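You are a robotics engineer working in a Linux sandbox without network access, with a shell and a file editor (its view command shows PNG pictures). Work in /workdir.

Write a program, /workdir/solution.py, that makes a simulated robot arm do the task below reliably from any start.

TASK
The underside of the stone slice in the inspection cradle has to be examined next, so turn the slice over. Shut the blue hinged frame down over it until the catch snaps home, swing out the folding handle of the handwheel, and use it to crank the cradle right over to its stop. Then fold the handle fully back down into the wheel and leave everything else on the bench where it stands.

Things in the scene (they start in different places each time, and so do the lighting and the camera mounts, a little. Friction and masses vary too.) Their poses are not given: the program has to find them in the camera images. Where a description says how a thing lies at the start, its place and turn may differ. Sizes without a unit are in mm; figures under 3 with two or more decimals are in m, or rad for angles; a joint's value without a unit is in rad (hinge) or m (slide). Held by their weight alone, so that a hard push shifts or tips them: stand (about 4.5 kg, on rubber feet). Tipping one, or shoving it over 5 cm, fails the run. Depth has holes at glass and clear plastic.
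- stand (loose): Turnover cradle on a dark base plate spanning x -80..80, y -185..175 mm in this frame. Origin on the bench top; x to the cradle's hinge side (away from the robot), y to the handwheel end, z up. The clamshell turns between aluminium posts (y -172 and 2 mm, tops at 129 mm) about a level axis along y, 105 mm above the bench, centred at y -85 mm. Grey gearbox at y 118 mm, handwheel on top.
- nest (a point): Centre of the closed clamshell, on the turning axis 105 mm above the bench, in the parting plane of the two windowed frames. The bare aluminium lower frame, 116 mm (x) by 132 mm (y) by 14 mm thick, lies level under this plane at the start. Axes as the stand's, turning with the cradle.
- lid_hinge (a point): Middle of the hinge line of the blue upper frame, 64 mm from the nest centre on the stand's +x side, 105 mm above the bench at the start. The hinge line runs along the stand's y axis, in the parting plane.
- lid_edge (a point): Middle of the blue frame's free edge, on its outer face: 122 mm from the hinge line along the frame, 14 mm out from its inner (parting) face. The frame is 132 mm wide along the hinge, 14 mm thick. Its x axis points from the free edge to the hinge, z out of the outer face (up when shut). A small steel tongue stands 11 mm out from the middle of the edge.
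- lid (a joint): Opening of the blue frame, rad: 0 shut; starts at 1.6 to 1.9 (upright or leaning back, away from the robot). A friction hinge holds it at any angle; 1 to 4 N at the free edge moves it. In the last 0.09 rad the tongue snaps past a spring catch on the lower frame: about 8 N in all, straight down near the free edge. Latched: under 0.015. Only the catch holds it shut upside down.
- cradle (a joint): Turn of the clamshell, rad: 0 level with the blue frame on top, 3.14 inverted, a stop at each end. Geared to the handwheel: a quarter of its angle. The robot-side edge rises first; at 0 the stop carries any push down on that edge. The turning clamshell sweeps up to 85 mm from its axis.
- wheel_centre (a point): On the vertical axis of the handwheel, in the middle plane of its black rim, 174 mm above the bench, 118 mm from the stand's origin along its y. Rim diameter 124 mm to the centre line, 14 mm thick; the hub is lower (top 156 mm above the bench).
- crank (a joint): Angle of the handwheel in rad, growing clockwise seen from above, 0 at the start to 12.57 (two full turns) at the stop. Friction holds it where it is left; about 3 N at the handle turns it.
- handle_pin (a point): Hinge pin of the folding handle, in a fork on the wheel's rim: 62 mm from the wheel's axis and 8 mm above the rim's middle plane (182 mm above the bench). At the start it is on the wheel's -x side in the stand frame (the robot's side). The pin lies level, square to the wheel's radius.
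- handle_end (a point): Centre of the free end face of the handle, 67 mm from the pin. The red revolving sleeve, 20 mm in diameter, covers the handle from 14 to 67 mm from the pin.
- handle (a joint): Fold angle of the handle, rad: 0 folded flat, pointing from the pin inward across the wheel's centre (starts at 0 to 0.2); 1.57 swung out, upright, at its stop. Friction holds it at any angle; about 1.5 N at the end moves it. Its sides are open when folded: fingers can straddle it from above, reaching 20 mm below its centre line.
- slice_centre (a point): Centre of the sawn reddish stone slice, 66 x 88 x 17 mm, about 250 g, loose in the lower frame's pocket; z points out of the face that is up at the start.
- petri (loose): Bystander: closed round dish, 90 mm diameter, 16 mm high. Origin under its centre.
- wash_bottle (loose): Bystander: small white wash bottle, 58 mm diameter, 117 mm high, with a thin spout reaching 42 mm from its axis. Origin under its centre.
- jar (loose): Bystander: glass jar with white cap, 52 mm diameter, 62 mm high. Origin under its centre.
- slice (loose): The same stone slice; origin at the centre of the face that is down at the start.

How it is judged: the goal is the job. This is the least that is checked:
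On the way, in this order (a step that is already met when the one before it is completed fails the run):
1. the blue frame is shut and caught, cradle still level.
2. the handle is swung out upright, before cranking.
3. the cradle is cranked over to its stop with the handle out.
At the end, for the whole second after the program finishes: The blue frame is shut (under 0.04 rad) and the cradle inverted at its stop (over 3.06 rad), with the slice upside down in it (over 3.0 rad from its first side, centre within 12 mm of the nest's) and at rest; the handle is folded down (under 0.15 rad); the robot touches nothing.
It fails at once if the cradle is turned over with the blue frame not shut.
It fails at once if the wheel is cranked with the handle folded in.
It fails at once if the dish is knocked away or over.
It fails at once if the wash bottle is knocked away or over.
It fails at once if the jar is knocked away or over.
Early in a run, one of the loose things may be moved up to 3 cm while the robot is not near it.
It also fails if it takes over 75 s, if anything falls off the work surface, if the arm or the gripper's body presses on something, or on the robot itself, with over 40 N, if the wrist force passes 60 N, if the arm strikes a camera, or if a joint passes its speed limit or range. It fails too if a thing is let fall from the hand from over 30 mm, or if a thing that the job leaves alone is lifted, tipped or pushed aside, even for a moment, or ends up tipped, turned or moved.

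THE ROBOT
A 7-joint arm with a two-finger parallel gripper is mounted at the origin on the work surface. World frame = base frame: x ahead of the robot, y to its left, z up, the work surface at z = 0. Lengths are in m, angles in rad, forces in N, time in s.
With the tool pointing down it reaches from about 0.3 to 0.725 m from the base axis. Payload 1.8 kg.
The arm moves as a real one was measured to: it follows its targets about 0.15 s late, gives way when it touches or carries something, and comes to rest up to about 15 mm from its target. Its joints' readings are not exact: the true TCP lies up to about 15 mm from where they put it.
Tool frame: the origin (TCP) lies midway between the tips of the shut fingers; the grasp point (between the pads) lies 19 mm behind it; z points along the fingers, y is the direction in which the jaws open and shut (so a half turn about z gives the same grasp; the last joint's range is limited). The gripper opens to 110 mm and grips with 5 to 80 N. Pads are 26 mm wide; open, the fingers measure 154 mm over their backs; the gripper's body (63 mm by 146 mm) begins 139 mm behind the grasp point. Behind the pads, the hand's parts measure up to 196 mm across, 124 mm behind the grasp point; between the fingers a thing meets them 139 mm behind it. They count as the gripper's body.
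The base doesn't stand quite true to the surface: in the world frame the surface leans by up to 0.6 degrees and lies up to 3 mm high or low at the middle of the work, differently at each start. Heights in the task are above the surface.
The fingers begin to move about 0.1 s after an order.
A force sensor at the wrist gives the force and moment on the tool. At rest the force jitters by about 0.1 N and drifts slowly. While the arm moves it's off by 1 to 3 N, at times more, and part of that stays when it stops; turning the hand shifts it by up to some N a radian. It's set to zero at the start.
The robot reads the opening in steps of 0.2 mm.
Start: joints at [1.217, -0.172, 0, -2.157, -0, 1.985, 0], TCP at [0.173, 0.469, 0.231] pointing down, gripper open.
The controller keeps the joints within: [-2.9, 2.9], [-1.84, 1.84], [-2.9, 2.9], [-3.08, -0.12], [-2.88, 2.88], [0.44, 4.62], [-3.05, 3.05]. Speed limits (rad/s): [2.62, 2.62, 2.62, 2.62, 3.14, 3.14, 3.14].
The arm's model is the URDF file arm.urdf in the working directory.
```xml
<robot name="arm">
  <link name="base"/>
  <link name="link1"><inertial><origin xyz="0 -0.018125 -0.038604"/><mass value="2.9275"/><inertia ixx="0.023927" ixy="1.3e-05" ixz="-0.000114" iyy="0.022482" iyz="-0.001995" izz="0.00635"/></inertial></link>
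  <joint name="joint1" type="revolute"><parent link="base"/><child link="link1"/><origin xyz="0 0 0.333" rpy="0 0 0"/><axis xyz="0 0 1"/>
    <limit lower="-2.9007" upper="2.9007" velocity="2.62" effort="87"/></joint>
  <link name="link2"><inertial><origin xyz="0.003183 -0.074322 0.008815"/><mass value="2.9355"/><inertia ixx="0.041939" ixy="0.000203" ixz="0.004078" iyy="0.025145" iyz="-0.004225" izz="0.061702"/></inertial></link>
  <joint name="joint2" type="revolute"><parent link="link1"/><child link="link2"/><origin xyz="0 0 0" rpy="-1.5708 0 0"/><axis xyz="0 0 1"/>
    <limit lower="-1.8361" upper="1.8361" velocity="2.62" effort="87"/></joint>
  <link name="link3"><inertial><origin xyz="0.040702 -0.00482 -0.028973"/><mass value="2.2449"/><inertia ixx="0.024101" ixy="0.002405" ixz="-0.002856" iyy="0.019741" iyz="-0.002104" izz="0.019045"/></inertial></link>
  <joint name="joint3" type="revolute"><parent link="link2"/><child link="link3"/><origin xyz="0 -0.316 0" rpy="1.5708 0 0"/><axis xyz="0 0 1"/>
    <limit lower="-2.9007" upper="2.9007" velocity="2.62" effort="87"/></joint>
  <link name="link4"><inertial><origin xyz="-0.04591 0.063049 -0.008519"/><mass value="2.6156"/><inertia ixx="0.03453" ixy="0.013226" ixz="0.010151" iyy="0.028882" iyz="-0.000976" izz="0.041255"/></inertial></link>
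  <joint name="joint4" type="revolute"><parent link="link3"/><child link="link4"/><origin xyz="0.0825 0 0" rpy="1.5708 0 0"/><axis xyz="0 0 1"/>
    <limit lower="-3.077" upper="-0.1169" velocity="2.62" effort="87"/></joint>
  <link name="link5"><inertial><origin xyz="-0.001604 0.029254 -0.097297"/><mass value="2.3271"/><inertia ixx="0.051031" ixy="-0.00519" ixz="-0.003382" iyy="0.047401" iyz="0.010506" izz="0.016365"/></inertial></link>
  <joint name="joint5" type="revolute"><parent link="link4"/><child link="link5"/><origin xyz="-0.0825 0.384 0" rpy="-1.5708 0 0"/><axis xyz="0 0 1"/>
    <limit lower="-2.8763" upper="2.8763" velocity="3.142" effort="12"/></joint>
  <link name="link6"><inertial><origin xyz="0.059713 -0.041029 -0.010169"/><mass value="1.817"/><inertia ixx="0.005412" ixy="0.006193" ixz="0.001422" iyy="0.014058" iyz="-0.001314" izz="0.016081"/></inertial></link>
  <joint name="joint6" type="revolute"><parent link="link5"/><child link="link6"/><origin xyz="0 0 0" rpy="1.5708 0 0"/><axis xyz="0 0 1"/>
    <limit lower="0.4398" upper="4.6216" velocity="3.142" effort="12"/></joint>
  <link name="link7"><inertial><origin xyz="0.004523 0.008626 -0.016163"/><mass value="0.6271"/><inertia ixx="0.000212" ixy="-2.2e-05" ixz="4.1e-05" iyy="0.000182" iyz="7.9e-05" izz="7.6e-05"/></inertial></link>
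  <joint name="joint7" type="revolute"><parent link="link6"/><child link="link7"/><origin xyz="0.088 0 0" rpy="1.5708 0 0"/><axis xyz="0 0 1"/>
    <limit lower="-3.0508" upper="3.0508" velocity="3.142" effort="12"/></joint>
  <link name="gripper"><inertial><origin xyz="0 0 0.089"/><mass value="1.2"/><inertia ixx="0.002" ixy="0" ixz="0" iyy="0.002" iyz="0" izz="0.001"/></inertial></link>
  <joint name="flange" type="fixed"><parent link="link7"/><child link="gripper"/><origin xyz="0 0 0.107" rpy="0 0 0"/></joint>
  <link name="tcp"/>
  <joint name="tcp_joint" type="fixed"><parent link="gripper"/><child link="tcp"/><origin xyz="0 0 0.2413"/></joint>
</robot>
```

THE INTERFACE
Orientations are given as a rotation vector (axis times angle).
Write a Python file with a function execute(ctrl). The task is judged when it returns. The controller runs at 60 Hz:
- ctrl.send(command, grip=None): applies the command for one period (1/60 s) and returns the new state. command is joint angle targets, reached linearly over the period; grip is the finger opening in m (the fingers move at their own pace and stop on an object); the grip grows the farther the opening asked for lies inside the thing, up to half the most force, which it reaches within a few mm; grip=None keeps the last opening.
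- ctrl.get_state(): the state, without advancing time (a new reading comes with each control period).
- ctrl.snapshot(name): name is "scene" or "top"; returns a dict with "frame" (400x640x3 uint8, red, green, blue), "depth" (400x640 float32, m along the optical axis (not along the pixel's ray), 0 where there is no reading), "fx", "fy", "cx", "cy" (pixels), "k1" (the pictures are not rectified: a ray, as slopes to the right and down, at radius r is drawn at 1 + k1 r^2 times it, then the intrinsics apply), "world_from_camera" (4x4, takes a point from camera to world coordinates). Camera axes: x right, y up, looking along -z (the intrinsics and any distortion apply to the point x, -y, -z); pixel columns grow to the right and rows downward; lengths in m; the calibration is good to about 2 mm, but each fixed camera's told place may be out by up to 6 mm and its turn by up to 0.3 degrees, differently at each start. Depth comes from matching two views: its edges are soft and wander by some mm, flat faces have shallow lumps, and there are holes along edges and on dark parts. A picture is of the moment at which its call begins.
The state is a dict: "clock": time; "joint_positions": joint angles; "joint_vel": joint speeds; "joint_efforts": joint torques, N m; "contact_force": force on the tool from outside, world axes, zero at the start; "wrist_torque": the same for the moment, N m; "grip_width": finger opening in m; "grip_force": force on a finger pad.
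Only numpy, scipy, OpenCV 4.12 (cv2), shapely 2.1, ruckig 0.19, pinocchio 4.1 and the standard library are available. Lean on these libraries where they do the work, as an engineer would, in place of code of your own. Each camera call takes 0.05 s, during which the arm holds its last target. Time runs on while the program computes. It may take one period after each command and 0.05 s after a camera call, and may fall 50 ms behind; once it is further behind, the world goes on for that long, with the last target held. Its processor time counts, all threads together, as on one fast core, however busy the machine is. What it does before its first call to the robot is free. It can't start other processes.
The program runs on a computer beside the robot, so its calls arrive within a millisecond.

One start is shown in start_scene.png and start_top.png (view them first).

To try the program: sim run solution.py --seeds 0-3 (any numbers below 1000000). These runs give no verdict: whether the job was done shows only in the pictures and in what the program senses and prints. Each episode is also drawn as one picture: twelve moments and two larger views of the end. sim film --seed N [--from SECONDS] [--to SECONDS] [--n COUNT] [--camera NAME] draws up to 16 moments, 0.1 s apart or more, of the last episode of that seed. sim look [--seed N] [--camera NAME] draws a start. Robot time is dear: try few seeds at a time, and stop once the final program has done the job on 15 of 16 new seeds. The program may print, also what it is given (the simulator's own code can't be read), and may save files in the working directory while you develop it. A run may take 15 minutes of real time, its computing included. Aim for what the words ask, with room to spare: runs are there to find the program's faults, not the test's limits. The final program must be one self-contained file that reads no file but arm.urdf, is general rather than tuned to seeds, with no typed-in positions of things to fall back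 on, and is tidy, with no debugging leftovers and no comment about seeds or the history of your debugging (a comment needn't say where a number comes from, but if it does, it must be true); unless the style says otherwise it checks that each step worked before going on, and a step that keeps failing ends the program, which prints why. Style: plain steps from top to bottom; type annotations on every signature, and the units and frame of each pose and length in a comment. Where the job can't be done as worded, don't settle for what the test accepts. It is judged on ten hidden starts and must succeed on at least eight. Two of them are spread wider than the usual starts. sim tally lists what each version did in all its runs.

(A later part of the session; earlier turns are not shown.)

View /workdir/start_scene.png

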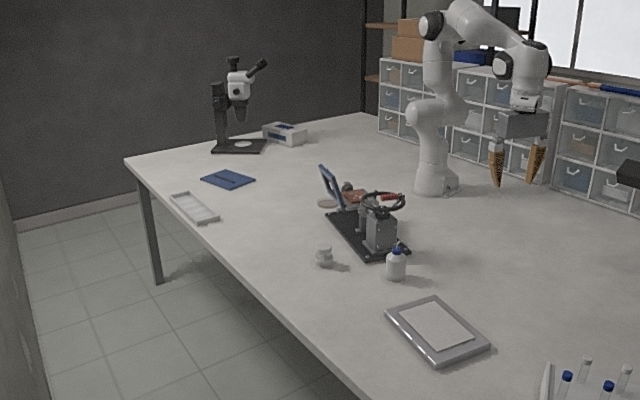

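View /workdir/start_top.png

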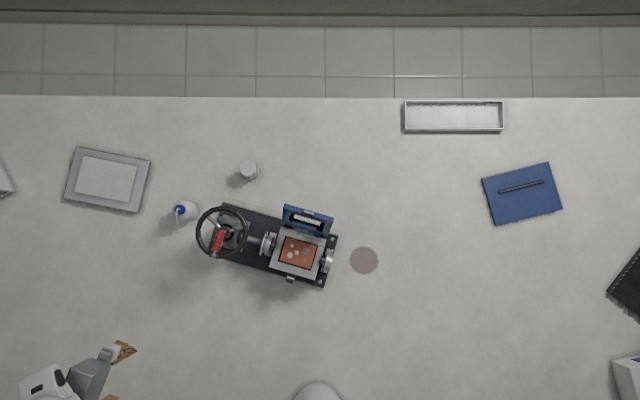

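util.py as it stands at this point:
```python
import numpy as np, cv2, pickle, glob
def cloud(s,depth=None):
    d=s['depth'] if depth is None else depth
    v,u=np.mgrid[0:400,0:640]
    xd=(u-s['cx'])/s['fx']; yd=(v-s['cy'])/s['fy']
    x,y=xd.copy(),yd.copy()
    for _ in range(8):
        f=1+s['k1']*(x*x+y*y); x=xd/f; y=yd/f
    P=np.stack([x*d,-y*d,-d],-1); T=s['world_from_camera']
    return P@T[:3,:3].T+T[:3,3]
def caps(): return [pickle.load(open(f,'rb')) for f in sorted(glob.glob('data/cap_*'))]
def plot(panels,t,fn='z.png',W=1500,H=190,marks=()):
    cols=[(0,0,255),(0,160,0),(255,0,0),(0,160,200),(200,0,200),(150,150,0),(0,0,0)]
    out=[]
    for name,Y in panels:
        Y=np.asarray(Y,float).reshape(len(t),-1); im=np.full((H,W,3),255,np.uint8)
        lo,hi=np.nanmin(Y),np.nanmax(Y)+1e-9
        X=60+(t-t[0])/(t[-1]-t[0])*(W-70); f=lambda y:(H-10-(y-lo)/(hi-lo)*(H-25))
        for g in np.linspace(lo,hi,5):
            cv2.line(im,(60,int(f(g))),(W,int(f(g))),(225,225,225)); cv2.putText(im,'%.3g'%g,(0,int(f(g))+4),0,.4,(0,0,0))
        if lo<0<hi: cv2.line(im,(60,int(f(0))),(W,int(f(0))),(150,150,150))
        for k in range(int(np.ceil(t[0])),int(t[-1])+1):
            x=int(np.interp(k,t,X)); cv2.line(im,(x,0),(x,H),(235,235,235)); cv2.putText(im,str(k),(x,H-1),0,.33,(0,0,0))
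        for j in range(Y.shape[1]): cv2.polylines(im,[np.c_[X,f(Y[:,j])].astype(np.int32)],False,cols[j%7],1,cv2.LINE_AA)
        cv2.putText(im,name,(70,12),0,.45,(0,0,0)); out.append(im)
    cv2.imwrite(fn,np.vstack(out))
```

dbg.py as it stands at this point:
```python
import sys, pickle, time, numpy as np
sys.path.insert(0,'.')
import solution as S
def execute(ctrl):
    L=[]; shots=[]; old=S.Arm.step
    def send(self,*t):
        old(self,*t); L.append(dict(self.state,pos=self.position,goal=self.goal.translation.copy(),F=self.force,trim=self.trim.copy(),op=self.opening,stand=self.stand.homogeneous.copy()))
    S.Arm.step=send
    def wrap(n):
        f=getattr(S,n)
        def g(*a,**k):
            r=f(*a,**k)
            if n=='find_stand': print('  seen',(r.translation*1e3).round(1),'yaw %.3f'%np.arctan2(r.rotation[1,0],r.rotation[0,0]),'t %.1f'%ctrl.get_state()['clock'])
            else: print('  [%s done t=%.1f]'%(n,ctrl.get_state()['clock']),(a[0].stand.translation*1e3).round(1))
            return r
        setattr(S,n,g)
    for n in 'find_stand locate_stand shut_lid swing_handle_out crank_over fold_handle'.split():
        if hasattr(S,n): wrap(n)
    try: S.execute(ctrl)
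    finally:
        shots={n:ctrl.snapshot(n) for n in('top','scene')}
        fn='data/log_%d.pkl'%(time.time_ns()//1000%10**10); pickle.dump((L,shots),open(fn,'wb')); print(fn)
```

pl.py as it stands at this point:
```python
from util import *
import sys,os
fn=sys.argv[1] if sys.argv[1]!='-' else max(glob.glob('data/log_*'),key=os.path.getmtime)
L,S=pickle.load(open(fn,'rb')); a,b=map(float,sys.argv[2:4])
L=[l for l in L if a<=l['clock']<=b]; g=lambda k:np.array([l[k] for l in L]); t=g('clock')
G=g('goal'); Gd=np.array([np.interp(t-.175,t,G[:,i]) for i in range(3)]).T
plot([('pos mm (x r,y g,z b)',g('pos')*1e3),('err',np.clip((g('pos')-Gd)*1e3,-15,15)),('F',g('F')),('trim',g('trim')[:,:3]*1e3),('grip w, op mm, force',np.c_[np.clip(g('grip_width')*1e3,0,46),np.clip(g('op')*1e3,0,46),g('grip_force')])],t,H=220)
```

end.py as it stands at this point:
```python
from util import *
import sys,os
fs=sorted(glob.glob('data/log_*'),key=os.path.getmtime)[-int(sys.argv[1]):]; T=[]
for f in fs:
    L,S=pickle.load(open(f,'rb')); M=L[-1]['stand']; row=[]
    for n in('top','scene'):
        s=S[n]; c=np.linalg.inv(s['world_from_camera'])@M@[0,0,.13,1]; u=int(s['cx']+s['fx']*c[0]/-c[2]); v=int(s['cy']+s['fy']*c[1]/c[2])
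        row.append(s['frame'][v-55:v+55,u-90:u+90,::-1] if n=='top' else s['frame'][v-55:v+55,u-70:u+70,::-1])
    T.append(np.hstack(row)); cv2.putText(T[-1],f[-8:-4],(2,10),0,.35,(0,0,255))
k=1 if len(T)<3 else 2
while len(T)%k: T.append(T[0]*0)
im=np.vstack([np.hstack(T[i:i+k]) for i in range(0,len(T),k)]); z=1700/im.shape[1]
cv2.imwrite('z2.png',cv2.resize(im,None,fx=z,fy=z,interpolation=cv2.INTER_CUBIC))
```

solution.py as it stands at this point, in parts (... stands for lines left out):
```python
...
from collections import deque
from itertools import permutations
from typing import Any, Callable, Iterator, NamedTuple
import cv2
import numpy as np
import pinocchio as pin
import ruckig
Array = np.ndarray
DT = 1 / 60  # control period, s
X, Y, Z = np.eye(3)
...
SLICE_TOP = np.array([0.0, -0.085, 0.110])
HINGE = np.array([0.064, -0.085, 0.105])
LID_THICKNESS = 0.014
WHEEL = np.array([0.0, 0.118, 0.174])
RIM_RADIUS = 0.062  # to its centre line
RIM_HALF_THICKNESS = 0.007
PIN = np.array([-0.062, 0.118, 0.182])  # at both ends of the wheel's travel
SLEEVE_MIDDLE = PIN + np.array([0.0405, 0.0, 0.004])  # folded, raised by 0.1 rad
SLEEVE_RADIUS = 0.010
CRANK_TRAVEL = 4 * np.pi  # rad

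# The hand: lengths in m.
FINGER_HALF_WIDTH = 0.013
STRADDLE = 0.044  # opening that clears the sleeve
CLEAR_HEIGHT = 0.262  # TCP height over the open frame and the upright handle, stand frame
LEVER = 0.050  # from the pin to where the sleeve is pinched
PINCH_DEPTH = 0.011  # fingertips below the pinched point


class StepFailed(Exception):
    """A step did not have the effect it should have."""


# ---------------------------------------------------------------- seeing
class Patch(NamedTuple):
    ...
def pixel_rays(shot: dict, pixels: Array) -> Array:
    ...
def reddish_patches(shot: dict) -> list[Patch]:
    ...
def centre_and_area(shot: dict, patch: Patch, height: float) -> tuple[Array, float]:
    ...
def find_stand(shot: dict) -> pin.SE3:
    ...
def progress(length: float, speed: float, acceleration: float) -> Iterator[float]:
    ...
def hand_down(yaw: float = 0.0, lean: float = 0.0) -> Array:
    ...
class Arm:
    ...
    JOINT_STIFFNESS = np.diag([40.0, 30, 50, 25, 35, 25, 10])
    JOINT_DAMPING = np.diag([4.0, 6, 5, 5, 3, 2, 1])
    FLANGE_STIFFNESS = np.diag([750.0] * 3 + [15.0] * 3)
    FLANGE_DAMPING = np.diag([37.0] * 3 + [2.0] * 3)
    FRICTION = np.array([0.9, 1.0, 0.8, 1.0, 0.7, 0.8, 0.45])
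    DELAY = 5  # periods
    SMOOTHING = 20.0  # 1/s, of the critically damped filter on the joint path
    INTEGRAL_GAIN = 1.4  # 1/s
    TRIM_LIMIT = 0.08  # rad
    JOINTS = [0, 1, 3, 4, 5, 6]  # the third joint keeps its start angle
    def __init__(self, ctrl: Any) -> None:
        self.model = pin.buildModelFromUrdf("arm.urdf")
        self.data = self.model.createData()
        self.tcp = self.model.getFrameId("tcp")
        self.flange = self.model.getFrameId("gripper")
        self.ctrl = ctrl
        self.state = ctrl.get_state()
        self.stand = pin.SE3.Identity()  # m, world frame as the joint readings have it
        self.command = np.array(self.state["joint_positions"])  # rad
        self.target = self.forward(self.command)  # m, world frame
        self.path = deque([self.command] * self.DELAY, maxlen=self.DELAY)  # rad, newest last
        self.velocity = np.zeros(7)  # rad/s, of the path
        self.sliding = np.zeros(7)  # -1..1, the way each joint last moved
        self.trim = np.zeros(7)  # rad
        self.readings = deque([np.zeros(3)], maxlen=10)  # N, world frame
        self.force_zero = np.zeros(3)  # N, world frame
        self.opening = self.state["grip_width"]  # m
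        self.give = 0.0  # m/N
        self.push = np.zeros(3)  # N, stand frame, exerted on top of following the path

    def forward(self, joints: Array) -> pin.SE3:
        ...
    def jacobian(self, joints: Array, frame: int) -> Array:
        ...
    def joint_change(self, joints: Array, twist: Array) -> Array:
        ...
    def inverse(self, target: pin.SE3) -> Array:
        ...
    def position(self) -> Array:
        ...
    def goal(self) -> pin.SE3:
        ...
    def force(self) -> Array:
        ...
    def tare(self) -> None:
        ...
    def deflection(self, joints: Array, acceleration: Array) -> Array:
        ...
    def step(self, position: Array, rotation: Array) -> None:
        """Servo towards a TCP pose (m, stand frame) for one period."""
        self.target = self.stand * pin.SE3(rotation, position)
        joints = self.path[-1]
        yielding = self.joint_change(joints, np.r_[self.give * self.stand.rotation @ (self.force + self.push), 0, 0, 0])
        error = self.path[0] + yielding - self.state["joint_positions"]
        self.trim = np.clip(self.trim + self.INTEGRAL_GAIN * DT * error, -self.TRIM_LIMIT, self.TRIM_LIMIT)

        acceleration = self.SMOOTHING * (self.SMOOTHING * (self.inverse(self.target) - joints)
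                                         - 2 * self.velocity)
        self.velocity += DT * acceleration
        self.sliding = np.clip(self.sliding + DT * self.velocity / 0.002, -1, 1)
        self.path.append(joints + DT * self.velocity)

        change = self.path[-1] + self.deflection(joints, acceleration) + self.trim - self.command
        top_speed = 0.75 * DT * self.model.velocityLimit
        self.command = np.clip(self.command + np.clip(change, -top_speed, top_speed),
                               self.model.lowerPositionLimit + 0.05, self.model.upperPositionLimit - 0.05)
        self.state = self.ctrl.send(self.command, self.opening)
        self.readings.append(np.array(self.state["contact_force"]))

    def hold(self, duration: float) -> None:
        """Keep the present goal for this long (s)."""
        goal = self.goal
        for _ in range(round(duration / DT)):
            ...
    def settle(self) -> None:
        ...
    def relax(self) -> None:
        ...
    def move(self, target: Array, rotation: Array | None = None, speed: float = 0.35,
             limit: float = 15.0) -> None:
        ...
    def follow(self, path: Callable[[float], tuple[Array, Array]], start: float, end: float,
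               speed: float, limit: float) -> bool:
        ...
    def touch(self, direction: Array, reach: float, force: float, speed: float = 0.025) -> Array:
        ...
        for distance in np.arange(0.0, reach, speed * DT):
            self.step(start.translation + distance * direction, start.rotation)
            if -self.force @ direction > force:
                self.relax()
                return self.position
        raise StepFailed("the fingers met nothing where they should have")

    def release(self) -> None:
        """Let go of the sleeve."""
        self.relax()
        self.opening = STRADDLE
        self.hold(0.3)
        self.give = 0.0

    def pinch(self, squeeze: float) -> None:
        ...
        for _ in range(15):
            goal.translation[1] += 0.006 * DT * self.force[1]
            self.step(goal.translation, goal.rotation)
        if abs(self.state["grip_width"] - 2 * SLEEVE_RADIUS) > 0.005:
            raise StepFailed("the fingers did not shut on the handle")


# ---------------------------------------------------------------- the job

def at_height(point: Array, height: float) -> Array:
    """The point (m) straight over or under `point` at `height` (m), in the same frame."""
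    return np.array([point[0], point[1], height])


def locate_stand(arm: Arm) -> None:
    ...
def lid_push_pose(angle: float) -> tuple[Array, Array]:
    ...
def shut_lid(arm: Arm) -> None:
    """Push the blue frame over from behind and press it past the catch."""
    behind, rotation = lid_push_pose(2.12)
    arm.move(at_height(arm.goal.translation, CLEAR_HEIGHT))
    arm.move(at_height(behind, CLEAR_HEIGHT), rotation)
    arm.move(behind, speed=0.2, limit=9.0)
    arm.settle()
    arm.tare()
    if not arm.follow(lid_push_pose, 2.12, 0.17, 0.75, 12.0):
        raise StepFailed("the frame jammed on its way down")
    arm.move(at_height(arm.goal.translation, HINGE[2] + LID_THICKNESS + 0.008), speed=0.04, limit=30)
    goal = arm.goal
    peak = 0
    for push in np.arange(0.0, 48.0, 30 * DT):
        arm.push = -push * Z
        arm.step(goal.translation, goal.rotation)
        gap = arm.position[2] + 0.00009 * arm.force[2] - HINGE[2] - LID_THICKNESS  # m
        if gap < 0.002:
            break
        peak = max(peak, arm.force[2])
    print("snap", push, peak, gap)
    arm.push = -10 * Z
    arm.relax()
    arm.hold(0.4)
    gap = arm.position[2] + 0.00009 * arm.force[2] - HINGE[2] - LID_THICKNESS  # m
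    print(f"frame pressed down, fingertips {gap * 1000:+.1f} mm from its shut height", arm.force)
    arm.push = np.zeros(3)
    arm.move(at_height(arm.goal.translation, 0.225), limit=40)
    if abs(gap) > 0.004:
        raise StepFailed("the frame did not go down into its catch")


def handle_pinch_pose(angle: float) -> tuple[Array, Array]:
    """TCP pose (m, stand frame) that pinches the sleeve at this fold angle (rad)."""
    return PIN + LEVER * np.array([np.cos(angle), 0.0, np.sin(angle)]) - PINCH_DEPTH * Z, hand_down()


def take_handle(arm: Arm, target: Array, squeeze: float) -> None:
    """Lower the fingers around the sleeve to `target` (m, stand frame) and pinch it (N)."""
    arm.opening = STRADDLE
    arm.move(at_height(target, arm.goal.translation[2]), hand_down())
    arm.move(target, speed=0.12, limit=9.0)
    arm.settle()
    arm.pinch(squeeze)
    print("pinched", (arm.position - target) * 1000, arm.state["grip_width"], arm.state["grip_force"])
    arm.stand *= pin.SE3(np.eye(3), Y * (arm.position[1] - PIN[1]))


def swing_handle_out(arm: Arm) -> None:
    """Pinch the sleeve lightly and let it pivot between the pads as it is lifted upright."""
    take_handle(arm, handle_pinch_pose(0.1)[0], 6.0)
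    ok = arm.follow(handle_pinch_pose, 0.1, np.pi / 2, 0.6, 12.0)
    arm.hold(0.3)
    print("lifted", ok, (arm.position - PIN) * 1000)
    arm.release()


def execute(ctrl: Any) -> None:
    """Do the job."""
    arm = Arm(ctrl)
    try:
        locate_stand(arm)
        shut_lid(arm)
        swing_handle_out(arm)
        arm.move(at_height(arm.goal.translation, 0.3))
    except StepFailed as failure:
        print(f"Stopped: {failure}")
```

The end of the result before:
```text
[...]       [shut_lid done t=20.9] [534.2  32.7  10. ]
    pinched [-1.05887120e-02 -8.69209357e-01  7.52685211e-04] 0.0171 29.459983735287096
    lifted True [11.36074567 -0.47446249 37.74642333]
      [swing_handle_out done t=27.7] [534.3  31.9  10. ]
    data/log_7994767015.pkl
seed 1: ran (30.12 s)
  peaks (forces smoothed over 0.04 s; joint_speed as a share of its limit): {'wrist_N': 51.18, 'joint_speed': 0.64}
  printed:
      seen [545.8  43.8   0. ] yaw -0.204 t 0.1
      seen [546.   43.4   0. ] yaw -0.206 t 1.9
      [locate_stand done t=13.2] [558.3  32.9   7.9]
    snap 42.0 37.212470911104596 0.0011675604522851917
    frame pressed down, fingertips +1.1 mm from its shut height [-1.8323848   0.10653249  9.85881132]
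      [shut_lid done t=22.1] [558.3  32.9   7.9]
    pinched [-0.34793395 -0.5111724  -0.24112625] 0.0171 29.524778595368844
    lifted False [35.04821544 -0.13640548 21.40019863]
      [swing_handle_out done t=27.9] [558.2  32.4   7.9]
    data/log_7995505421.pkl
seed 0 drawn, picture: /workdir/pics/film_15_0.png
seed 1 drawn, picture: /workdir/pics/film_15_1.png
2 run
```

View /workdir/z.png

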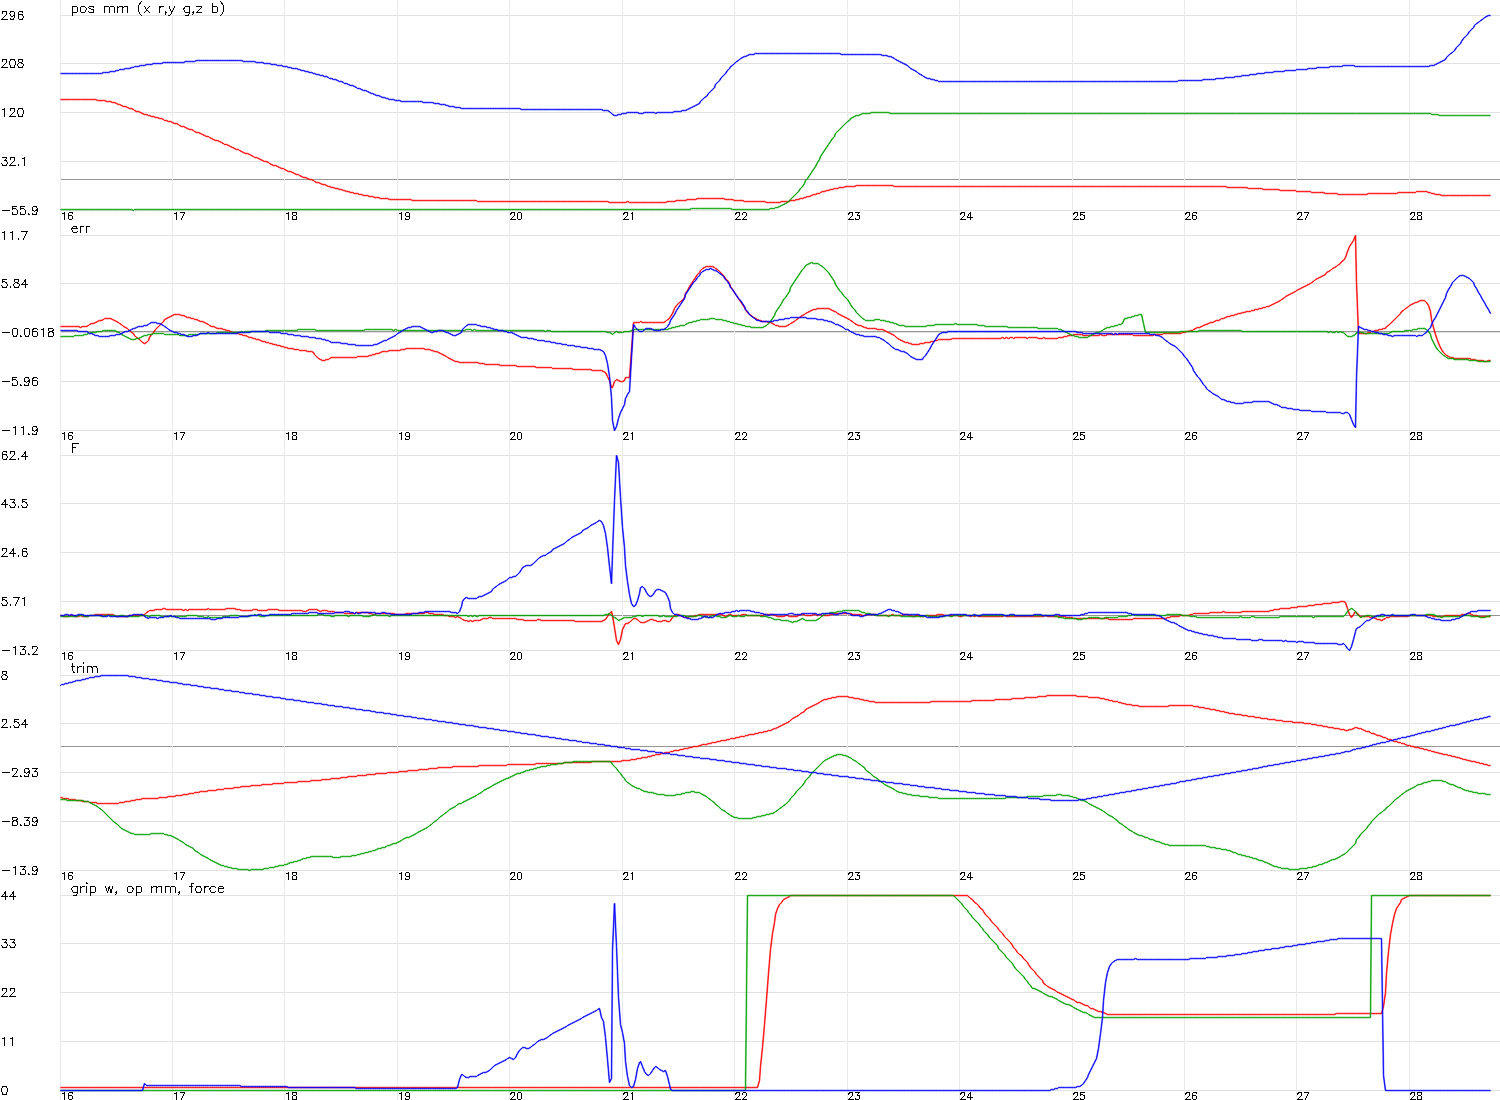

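```bash
cd /workdir; python - <<'E'
from util import *
L,S=pickle.load(open('data/log_7995505421.pkl','rb'))
for l in L:
    if 24.7<l['clock']<25.45 and round(l['clock']*60)%2==0: print(round(l['clock'],2),round(l['op']*1e3,2),round(l['grip_width']*1e3,2),round(l['grip_force'],1),l['F'].round(1))
for f,a,b in (('7995505421',19.3,21.05),('7994767015',19.3,19.85)):
  L,S=pickle.load(open('data/log_%s.pkl'%f,'rb')); print()
  for l in L:
    F=l['contact_force'][2]
    if a<l['clock']<b and (round(l['clock']*60)%5==0 or l['clock']>b-.35): print(round(l['clock'],2),(l['pos']*1e3).round(1),round(F,1),round(2*l['grip_force'],1),'h %.1f'%(l['pos'][2]*1e3+.085*F-119))
E
```

```text
24.73 22.0 24.62 0.0 [-0.   0.2  0.4]
24.77 21.6 23.77 0.0 [0.  0.1 0.3]
24.8 21.2 23.09 0.0 [-0.   0.1  0.3]
24.83 20.8 22.57 0.1 [-0.1  0.1  0.3]
24.87 20.4 22.06 0.4 [-0.  -0.3  0.4]
24.9 20.0 21.72 0.5 [-0.2 -0.7  0.4]
24.93 19.6 21.38 0.5 [-0.4 -0.8  0.3]
24.97 19.2 20.86 0.5 [-0.6 -0.9  0.2]
25.0 18.8 20.52 0.5 [-0.8 -1.   0.1]
25.03 18.4 20.01 0.6 [-0.9 -1.2  0.3]
25.07 18.0 19.67 0.7 [-1.  -1.3  0.4]
25.1 17.6 19.32 1.5 [-0.9 -1.2  0.7]
25.13 17.2 18.98 2.8 [-0.9 -0.8  1.1]
25.17 16.8 18.47 4.4 [-1.1 -0.6  1.3]
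25.2 16.4 18.13 6.1 [-1.1 -0.6  1.3]
25.23 16.4 17.78 9.4 [-1.1 -0.7  1.2]
25.27 16.4 17.44 16.4 [-1.1 -0.9  1.3]
25.3 16.4 17.27 24.2 [-1.1 -0.8  1.3]
25.33 16.4 17.1 27.9 [-1.2 -0.6  1.3]
25.37 16.4 17.1 29.1 [-1.3 -0.6  1.3]
25.4 16.4 17.1 29.4 [-1.3 -0.5  1.3]
25.43 16.4 17.1 29.5 [-1.3 -0.3  1.3]

19.33 [-38.3 -54.8 137.1] 1.2 0.8 h 18.2
19.42 [-38.8 -54.8 133.8] 1.1 0.9 h 14.9
19.5 [-39.4 -54.8 130. ] 0.8 0.9 h 11.1
19.58 [-39.6 -54.8 127.8] 6.4 7.2 h 9.4
19.67 [-39.6 -54.8 127.9] 6.2 6.2 h 9.4
19.75 [-39.8 -54.8 127.7] 7.5 7.4 h 9.3
19.83 [-39.9 -54.8 127.5] 9.6 9.5 h 9.3
19.92 [-39.9 -54.8 127.2] 12.7 12.5 h 9.2
20.0 [-40.  -54.8 127. ] 14.7 14.6 h 9.2
20.08 [-40.1 -54.8 126.4] 17.7 17.7 h 8.9
20.17 [-40.1 -54.8 126.3] 19.0 18.8 h 8.9
20.25 [-40.2 -54.9 126. ] 22.0 21.9 h 8.9
20.33 [-40.3 -54.9 125.8] 23.9 23.9 h 8.9
20.42 [-40.3 -54.9 125.6] 26.4 26.4 h 8.9
20.5 [-40.4 -54.9 125.5] 28.7 28.6 h 8.9
20.58 [-40.4 -54.9 125.3] 31.1 30.9 h 8.9
20.67 [-40.5 -54.9 125.1] 33.4 33.2 h 8.9
20.72 [-40.5 -54.9 125. ] 34.8 34.5 h 9.0
20.73 [-40.5 -54.9 125. ] 35.4 35.0 h 9.0
20.75 [-40.6 -54.9 124.9] 35.7 35.4 h 9.0
20.77 [-40.6 -54.9 124.9] 36.2 35.9 h 9.0
20.78 [-40.6 -54.9 124.9] 36.7 36.3 h 9.0
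20.8 [-40.6 -54.9 124.8] 37.0 36.8 h 9.0
20.82 [-40.6 -54.9 124.8] 34.3 32.7 h 8.7
20.83 [-40.7 -55.  124.6] 32.6 31.0 h 8.4
20.85 [-40.9 -55.  124.2] 27.6 23.8 h 7.5
20.87 [-41.3 -55.  123.2] 18.2 13.9 h 5.8
20.88 [-41.8 -55.1 121.6] 9.7 3.4 h 3.4
20.9 [-42.7 -55.2 119. ] 8.3 5.0 h 0.7
20.92 [-42.7 -55.3 116.2] 51.4 63.1 h 1.6
20.93 [-41.9 -55.1 115.1] 73.5 84.2 h 2.4
20.95 [-41.6 -55.  115.5] 60.8 64.7 h 1.7
20.97 [-41.8 -55.  116.5] 43.1 41.8 h 1.1
20.98 [-41.9 -55.  117.3] 32.7 29.4 h 1.1
21.0 [-42.  -55.  117.8] 26.0 25.7 h 1.0
21.02 [-41.8 -55.  118.3] 18.9 21.2 h 0.9
21.03 [-41.4 -54.9 118.9] 12.5 13.0 h 1.0

19.33 [-40.4 -54.6 124.8] 32.9 32.9 h 8.6
19.42 [-40.5 -54.6 124.6] 35.4 35.1 h 8.6
19.5 [-40.6 -54.6 124.5] 37.6 37.4 h 8.7
19.52 [-40.6 -54.5 124.4] 38.2 37.8 h 8.7
19.53 [-40.6 -54.5 124.4] 38.4 38.2 h 8.7
19.55 [-40.6 -54.5 124.4] 38.8 38.7 h 8.7
19.57 [-40.6 -54.5 124.3] 39.5 39.1 h 8.7
19.58 [-40.6 -54.5 124.3] 34.8 33.2 h 8.2
19.6 [-40.8 -54.5 124. ] 33.9 31.4 h 7.9
19.62 [-41.1 -54.5 123.4] 25.3 21.6 h 6.6
19.63 [-41.5 -54.4 122.2] 16.2 10.5 h 4.6
19.65 [-42.  -54.3 120.2] 8.2 0.5 h 1.9
19.67 [-43.  -54.2 117.2] 24.4 31.5 h 0.3
19.68 [-42.  -54.3 115. ] 69.3 81.7 h 1.9
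19.7 [-41.6 -54.4 114.6] 72.1 81.6 h 1.7
19.72 [-41.6 -54.4 115.4] 55.2 56.3 h 1.1
19.73 [-41.8 -54.4 116.3] 39.6 36.5 h 0.7
19.75 [-41.8 -54.4 116.9] 31.9 28.8 h 0.6
19.77 [-41.8 -54.4 117.2] 28.1 28.6 h 0.6
19.78 [-41.5 -54.4 117.6] 22.5 25.6 h 0.5
19.8 [-41.1 -54.5 118.3] 15.3 16.7 h 0.6
19.82 [-41.1 -54.5 118.9] 8.6 7.7 h 0.7
19.83 [-41.2 -54.5 119.5] 3.4 2.3 h 0.7
```

```bash
cd /workdir; python - <<'E'
s=open('solution.py').read()
s=s.replace('''        change = self.path[-1] + self.deflection(joints, acceleration) + self.trim - self.command
        top_speed = 0.75 * DT * self.model.velocityLimit
        self.command = np.clip(self.command + np.clip(change, -top_speed, top_speed),
                               self.model.lowerPositionLimit + 0.05, self.model.upperPositionLimit - 0.05)
        self.state = self.ctrl.send(self.command, self.opening)
''','''        command = np.clip(self.path[-1] + self.deflection(joints, acceleration) + self.trim,
                          self.model.lowerPositionLimit + 0.05, self.model.upperPositionLimit - 0.05)
        self.state = self.ctrl.send(command, self.opening)
''').replace('''        self.velocity += DT * acceleration
''','''        top_speed = 0.7 * self.model.velocityLimit
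        velocity = np.clip(self.velocity + DT * acceleration, -top_speed, top_speed)
        acceleration, self.velocity = (velocity - self.velocity) / DT, velocity
''').replace('''        self.command = np.array(self.state["joint_positions"])  # rad
        self.target = self.forward(self.command)  # m, world frame
        self.path = deque([self.command] * self.DELAY''','''        joints = np.array(self.state["joint_positions"])  # rad
        self.target = self.forward(joints)  # m, world frame
        self.path = deque([joints] * self.DELAY''')
open('solution.py','w').write(s)
E
cat > snap.py <<'E'
import numpy as np, solution as S, fake
def run(Fc,mode,after):
    f=fake.Fake(fr=[1,1.1,.9,1.15,.8,.93,.5],delay=17,bias=[.39,1.5,.3,-.77,-.15,0,-.07]); arm=S.Arm(f)
    arm.move(np.array([.5,-.05,.129]),S.hand_down()); arm.hold(1)
    st=dict(h=.128,sm=0,pk=0,raw=0,broke=False)
    def ext(p,v):
        F=max(0,11000*(st['h']-p[2])-(60*v[2] if p[2]<st['h'] else 0))
        if F>Fc: st['broke']=True
        if st['broke'] and st['h']>.119:
            R=lambda h:max(0,.9*Fc*(h-.122)/.006)
            while st['h']>.119 and 11000*(st['h']-p[2])>R(st['h']): st['h']-=2e-5
            F=max(0,11000*(st['h']-p[2]))
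        st['sm']+=(F-st['sm'])/240/.04; st['pk']=max(st['pk'],st['sm']); st['raw']=max(st['raw'],F); return np.array([0,0,F])
    f.ext=ext; g=arm.goal; pk=0
    for push in np.arange(0,62,35/60):
        arm.push=-push*S.Z; arm.step(g.translation,g.rotation); F=arm.readings[-1][2]; pk=max(pk,F)
        if arm.position[2]+.000085*F<.121 or (mode and pk>15 and F<pk-2.5): break
    arm.push=-after*S.Z; arm.relax(); arm.hold(.1); arm.push=0*S.Z; arm.hold(.4)
    return 'Fc %d early %d after %d: smooth %.1f raw %.1f lid %.1f'%(Fc,mode,after,st['pk'],st['raw'],st['h']*1e3)
for Fc in(8,20,38,48):
    for a in((0,10),(1,10),(1,0),(1,-15)): print(run(Fc,*a))
E
python snap.py
```

```text
Fc 8 early 0 after 10: smooth 17.5 raw 24.3 lid 119.0
Fc 8 early 1 after 10: smooth 17.5 raw 24.3 lid 119.0
Fc 8 early 1 after 0: smooth 17.0 raw 24.3 lid 119.0
Fc 8 early 1 after -15: smooth 16.7 raw 24.3 lid 119.0
Fc 20 early 0 after 10: smooth 30.7 raw 42.2 lid 119.0
Fc 20 early 1 after 10: smooth 18.8 raw 19.9 lid 119.0
Fc 20 early 1 after 0: smooth 18.8 raw 19.9 lid 120.4
Fc 20 early 1 after -15: smooth 18.8 raw 19.9 lid 122.2
Fc 38 early 0 after 10: smooth 51.9 raw 69.0 lid 119.0
Fc 38 early 1 after 10: smooth 37.6 raw 54.9 lid 119.0
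Fc 38 early 1 after 0: smooth 37.0 raw 51.9 lid 119.0
Fc 38 early 1 after -15: smooth 37.0 raw 48.6 lid 119.0
Fc 48 early 0 after 10: smooth 47.0 raw 47.9 lid 119.0
Fc 48 early 1 after 10: smooth 47.0 raw 47.9 lid 119.0
Fc 48 early 1 after 0: smooth 47.0 raw 47.9 lid 119.0
Fc 48 early 1 after -15: smooth 47.0 raw 47.9 lid 119.0
```

```bash
cd /workdir; python - <<'E'
s=open('solution.py').read()
a=s.index('    def release(self)'); b=s.index('# ---------------------------------------------------------------- the job')
s=s[:a]+'''    def grip(self, opening: float) -> None:
        """Shut the jaws on the sleeve, to `opening` (m), and go soft."""
        self.tare()
        self.give = 0.001
        for self.opening in np.linspace(self.opening, opening, 24):
            self.hold(DT)
        self.hold(0.3)
        if self.state["grip_force"] < 2.0 or self.state["grip_width"] < SLEEVE_RADIUS:
            raise StepFailed("the fingers did not shut on the handle")

    def release(self) -> None:
        """Stop pushing and open the jaws clear of the sleeve."""
        self.relax()
        self.push = np.zeros(3)
        self.hold(0.15)
        self.opening = STRADDLE
        self.hold(0.25)
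        self.give = 0.0


'''+s[b:]
s=s.replace('''STRADDLE = 0.044  # opening that clears the sleeve
''','''STRADDLE = 0.044  # opening that clears the sleeve
LIGHT_GRIP = 0.018  # opening that holds the sleeve with about 6 N, so that it can pivot
FIRM_GRIP = 0.014  # opening that holds it upright
FLEX = 0.000085  # m/N by which the fingertips seem to sink into what they press on
''')
a=s.index('    arm.move(at_height(arm.goal.translation, HINGE[2] + LID'); 
s=s[:a]+'''    arm.move(at_height(arm.goal.translation, HINGE[2] + LID_THICKNESS + 0.008), speed=0.04, limit=30)
    peak = 0
    for push in np.arange(0.0, 58.0, 35 * DT):
        arm.push = -push * Z
        arm.hold(DT)
        force = (arm.readings[-1] - arm.force_zero)[2]
        peak = max(peak, force)
        gap = arm.position[2] + FLEX * force - HINGE[2] - LID_THICKNESS  # m
        if gap < 0.002 or (peak > 15 and force < peak - 2.5) or force > 52:
            break
    print("snap", push, peak, gap)
    arm.push = -8 * Z
    arm.relax()
    arm.hold(0.4)
    gap = arm.position[2] + FLEX * arm.force[2] - HINGE[2] - LID_THICKNESS  # m
    print(f"frame pressed down, fingertips {gap * 1000:+.1f} mm from its shut height", arm.force)
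    arm.push = np.zeros(3)
    arm.move(at_height(arm.goal.translation, 0.225), limit=40)
    if abs(gap) > 0.004:
        raise StepFailed("the frame did not go down into its catch")


def handle_pinch_pose(angle: float) -> tuple[Array, Array]:
    """TCP pose (m, stand frame) that pinches the sleeve at this fold angle (rad)."""
    return PIN + LEVER * np.array([np.cos(angle), 0.0, np.sin(angle)]) - PINCH_DEPTH * Z, hand_down()


def swing_handle_out(arm: Arm) -> None:
    """Pinch the sleeve lightly and let it pivot between the pads as it is lifted upright."""
    target = handle_pinch_pose(0.1)[0]
    arm.opening = STRADDLE
    arm.move(at_height(target, arm.goal.translation[2]), hand_down())
    arm.move(target, speed=0.12, limit=9.0)
    arm.settle()
    arm.grip(LIGHT_GRIP)
    print("pinched", (arm.position - target) * 1000, arm.state["grip_width"], arm.state["grip_force"])
    ok = arm.follow(handle_pinch_pose, 0.1, np.pi / 2 - 0.1, 0.7, 12.0)
    print("lifted", ok, (arm.position - PIN) * 1000, arm.force)
    print("stop", (arm.touch(-X, 0.04, 7.0) - PIN) * 1000)
    arm.release()


def crank_pose(angle: float) -> tuple[Array, Array]:
    """TCP pose (m, stand frame) that holds the upright sleeve at this wheel angle (rad)."""
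    outward = np.array([-np.cos(angle), np.sin(angle), 0.0])
    return at_height(WHEEL + (RIM_RADIUS + 0.002) * outward, 0.208), hand_down()


def crank_over(arm: Arm) -> None:
    """Crank."""
    arm.move(at_height(PIN, 0.208))
    arm.settle()
    arm.grip(FIRM_GRIP)
    ok = arm.follow(crank_pose, 0.0, CRANK_TRAVEL - 0.1, 1.1, 14.0)
    print("cranked", ok, (arm.position - PIN) * 1000, arm.force)
    print("stop", (arm.touch(Y, 0.04, 9.0) - PIN) * 1000)
    arm.release()


def fold_handle(arm: Arm) -> None:
    """Fold."""
    arm.move(handle_pinch_pose(np.pi / 2)[0])
    arm.settle()
    arm.grip(LIGHT_GRIP)
    ok = arm.follow(handle_pinch_pose, np.pi / 2, 0.1, 0.7, 12.0)
    print("folded", ok, (arm.position - PIN) * 1000, arm.force)
    arm.release()
    arm.move(at_height(arm.goal.translation, 0.215))
    arm.opening = 0.008
    arm.move(at_height(PIN + 0.045 * X, 0.215))
    arm.settle()
    arm.tare()
    print("flat", (arm.touch(-Z, 0.04, 7.0) - PIN) * 1000)


def execute(ctrl: Any) -> None:
    """Do the job."""
    arm = Arm(ctrl)
    try:
        locate_stand(arm)
        shut_lid(arm)
        swing_handle_out(arm)
        crank_over(arm)
        fold_handle(arm)
        arm.move(at_height(arm.goal.translation, 0.3))
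    except StepFailed as failure:
        print(f"Stopped: {failure}")
'''
open('solution.py','w').write(s)
E
sim run dbg.py --seeds 1; python pl.py - 19 75
```

View /workdir/z.png

```text
seed 1: ran (52.69 s, 0.07 s of it while the program computed)
  peaks (forces smoothed over 0.04 s; joint_speed as a share of its limit): {'wrist_N': 35.8, 'joint_speed': 0.64}
  printed:
      seen [545.8  43.8   0. ] yaw -0.204 t 0.1
      seen [546.   43.4   0. ] yaw -0.206 t 1.9
      [locate_stand done t=13.3] [558.3  32.9   7.9]
    snap 39.66666666666667 37.2656795301433 0.008652286904202914
    frame pressed down, fingertips +1.0 mm from its shut height [ 0.24095625 -0.10974907  1.52549747]
      [shut_lid done t=21.9] [558.3  32.9   7.9]
    pinched [-0.51118016 -0.27952333 -0.24741851] 0.018126 6.079158792399539
    lifted True [ 9.98866447 -0.64749878 37.79619127] [ 2.54700387 -1.16415569 -1.37088289]
    stop [-5.53155766 -0.68481263 39.52251346]
      [swing_handle_out done t=28.2] [558.3  32.9   7.9]
    cranked True [ 0.69570392 -8.77865291 25.5857631 ] [ 1.7536387  -1.59682194  0.01322131]
    stop [2.13420990e-03 8.67087109e-01 2.56193086e+01]
      [crank_over done t=43.2] [558.3  32.9   7.9]
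    folded True [52.59505952 -0.17935355 -3.07148303] [ 1.20704631 -1.40607978  1.8831506 ]
    flat [46.61229364  0.23274787  8.38245467]
      [fold_handle done t=50.4] [558.3  32.9   7.9]
    data/log_8160342867.pkl
seed 1 drawn, picture: /workdir/pics/film_16_1.png
1 run
```

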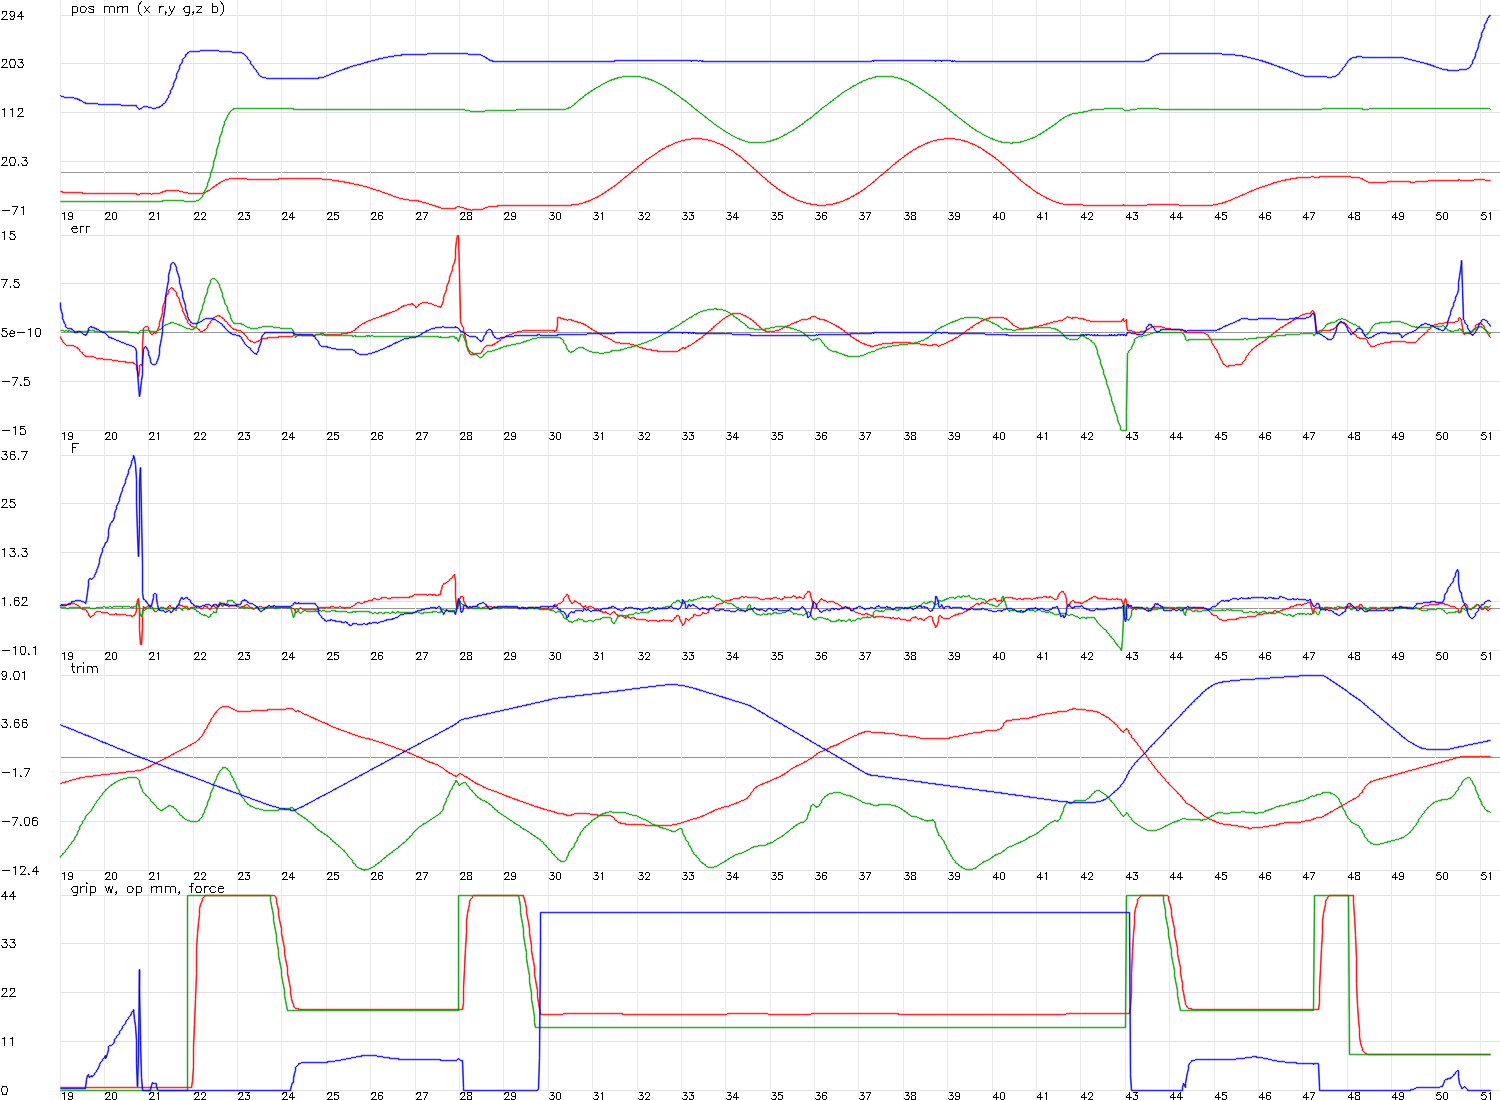

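View /workdir/pics/film_16_1.png

```bash
cd /workdir; sim film --seed 1 --from 24 --to 51 --n 12 --camera scene; python end.py 1
```

View /workdir/z2.png

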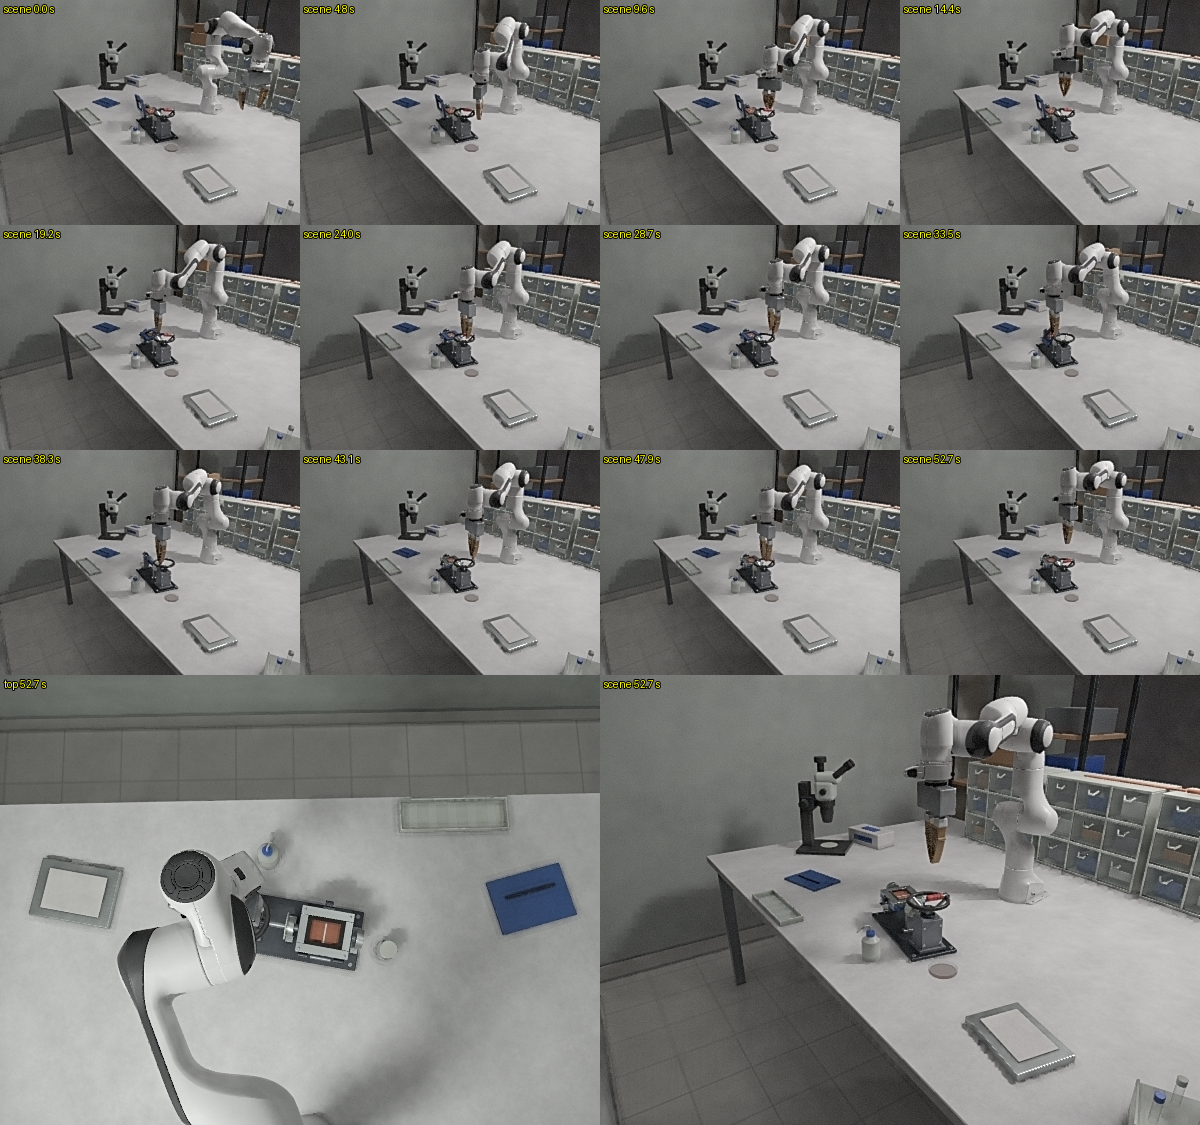

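```text
picture: /workdir/pics/part_1_1.png
```

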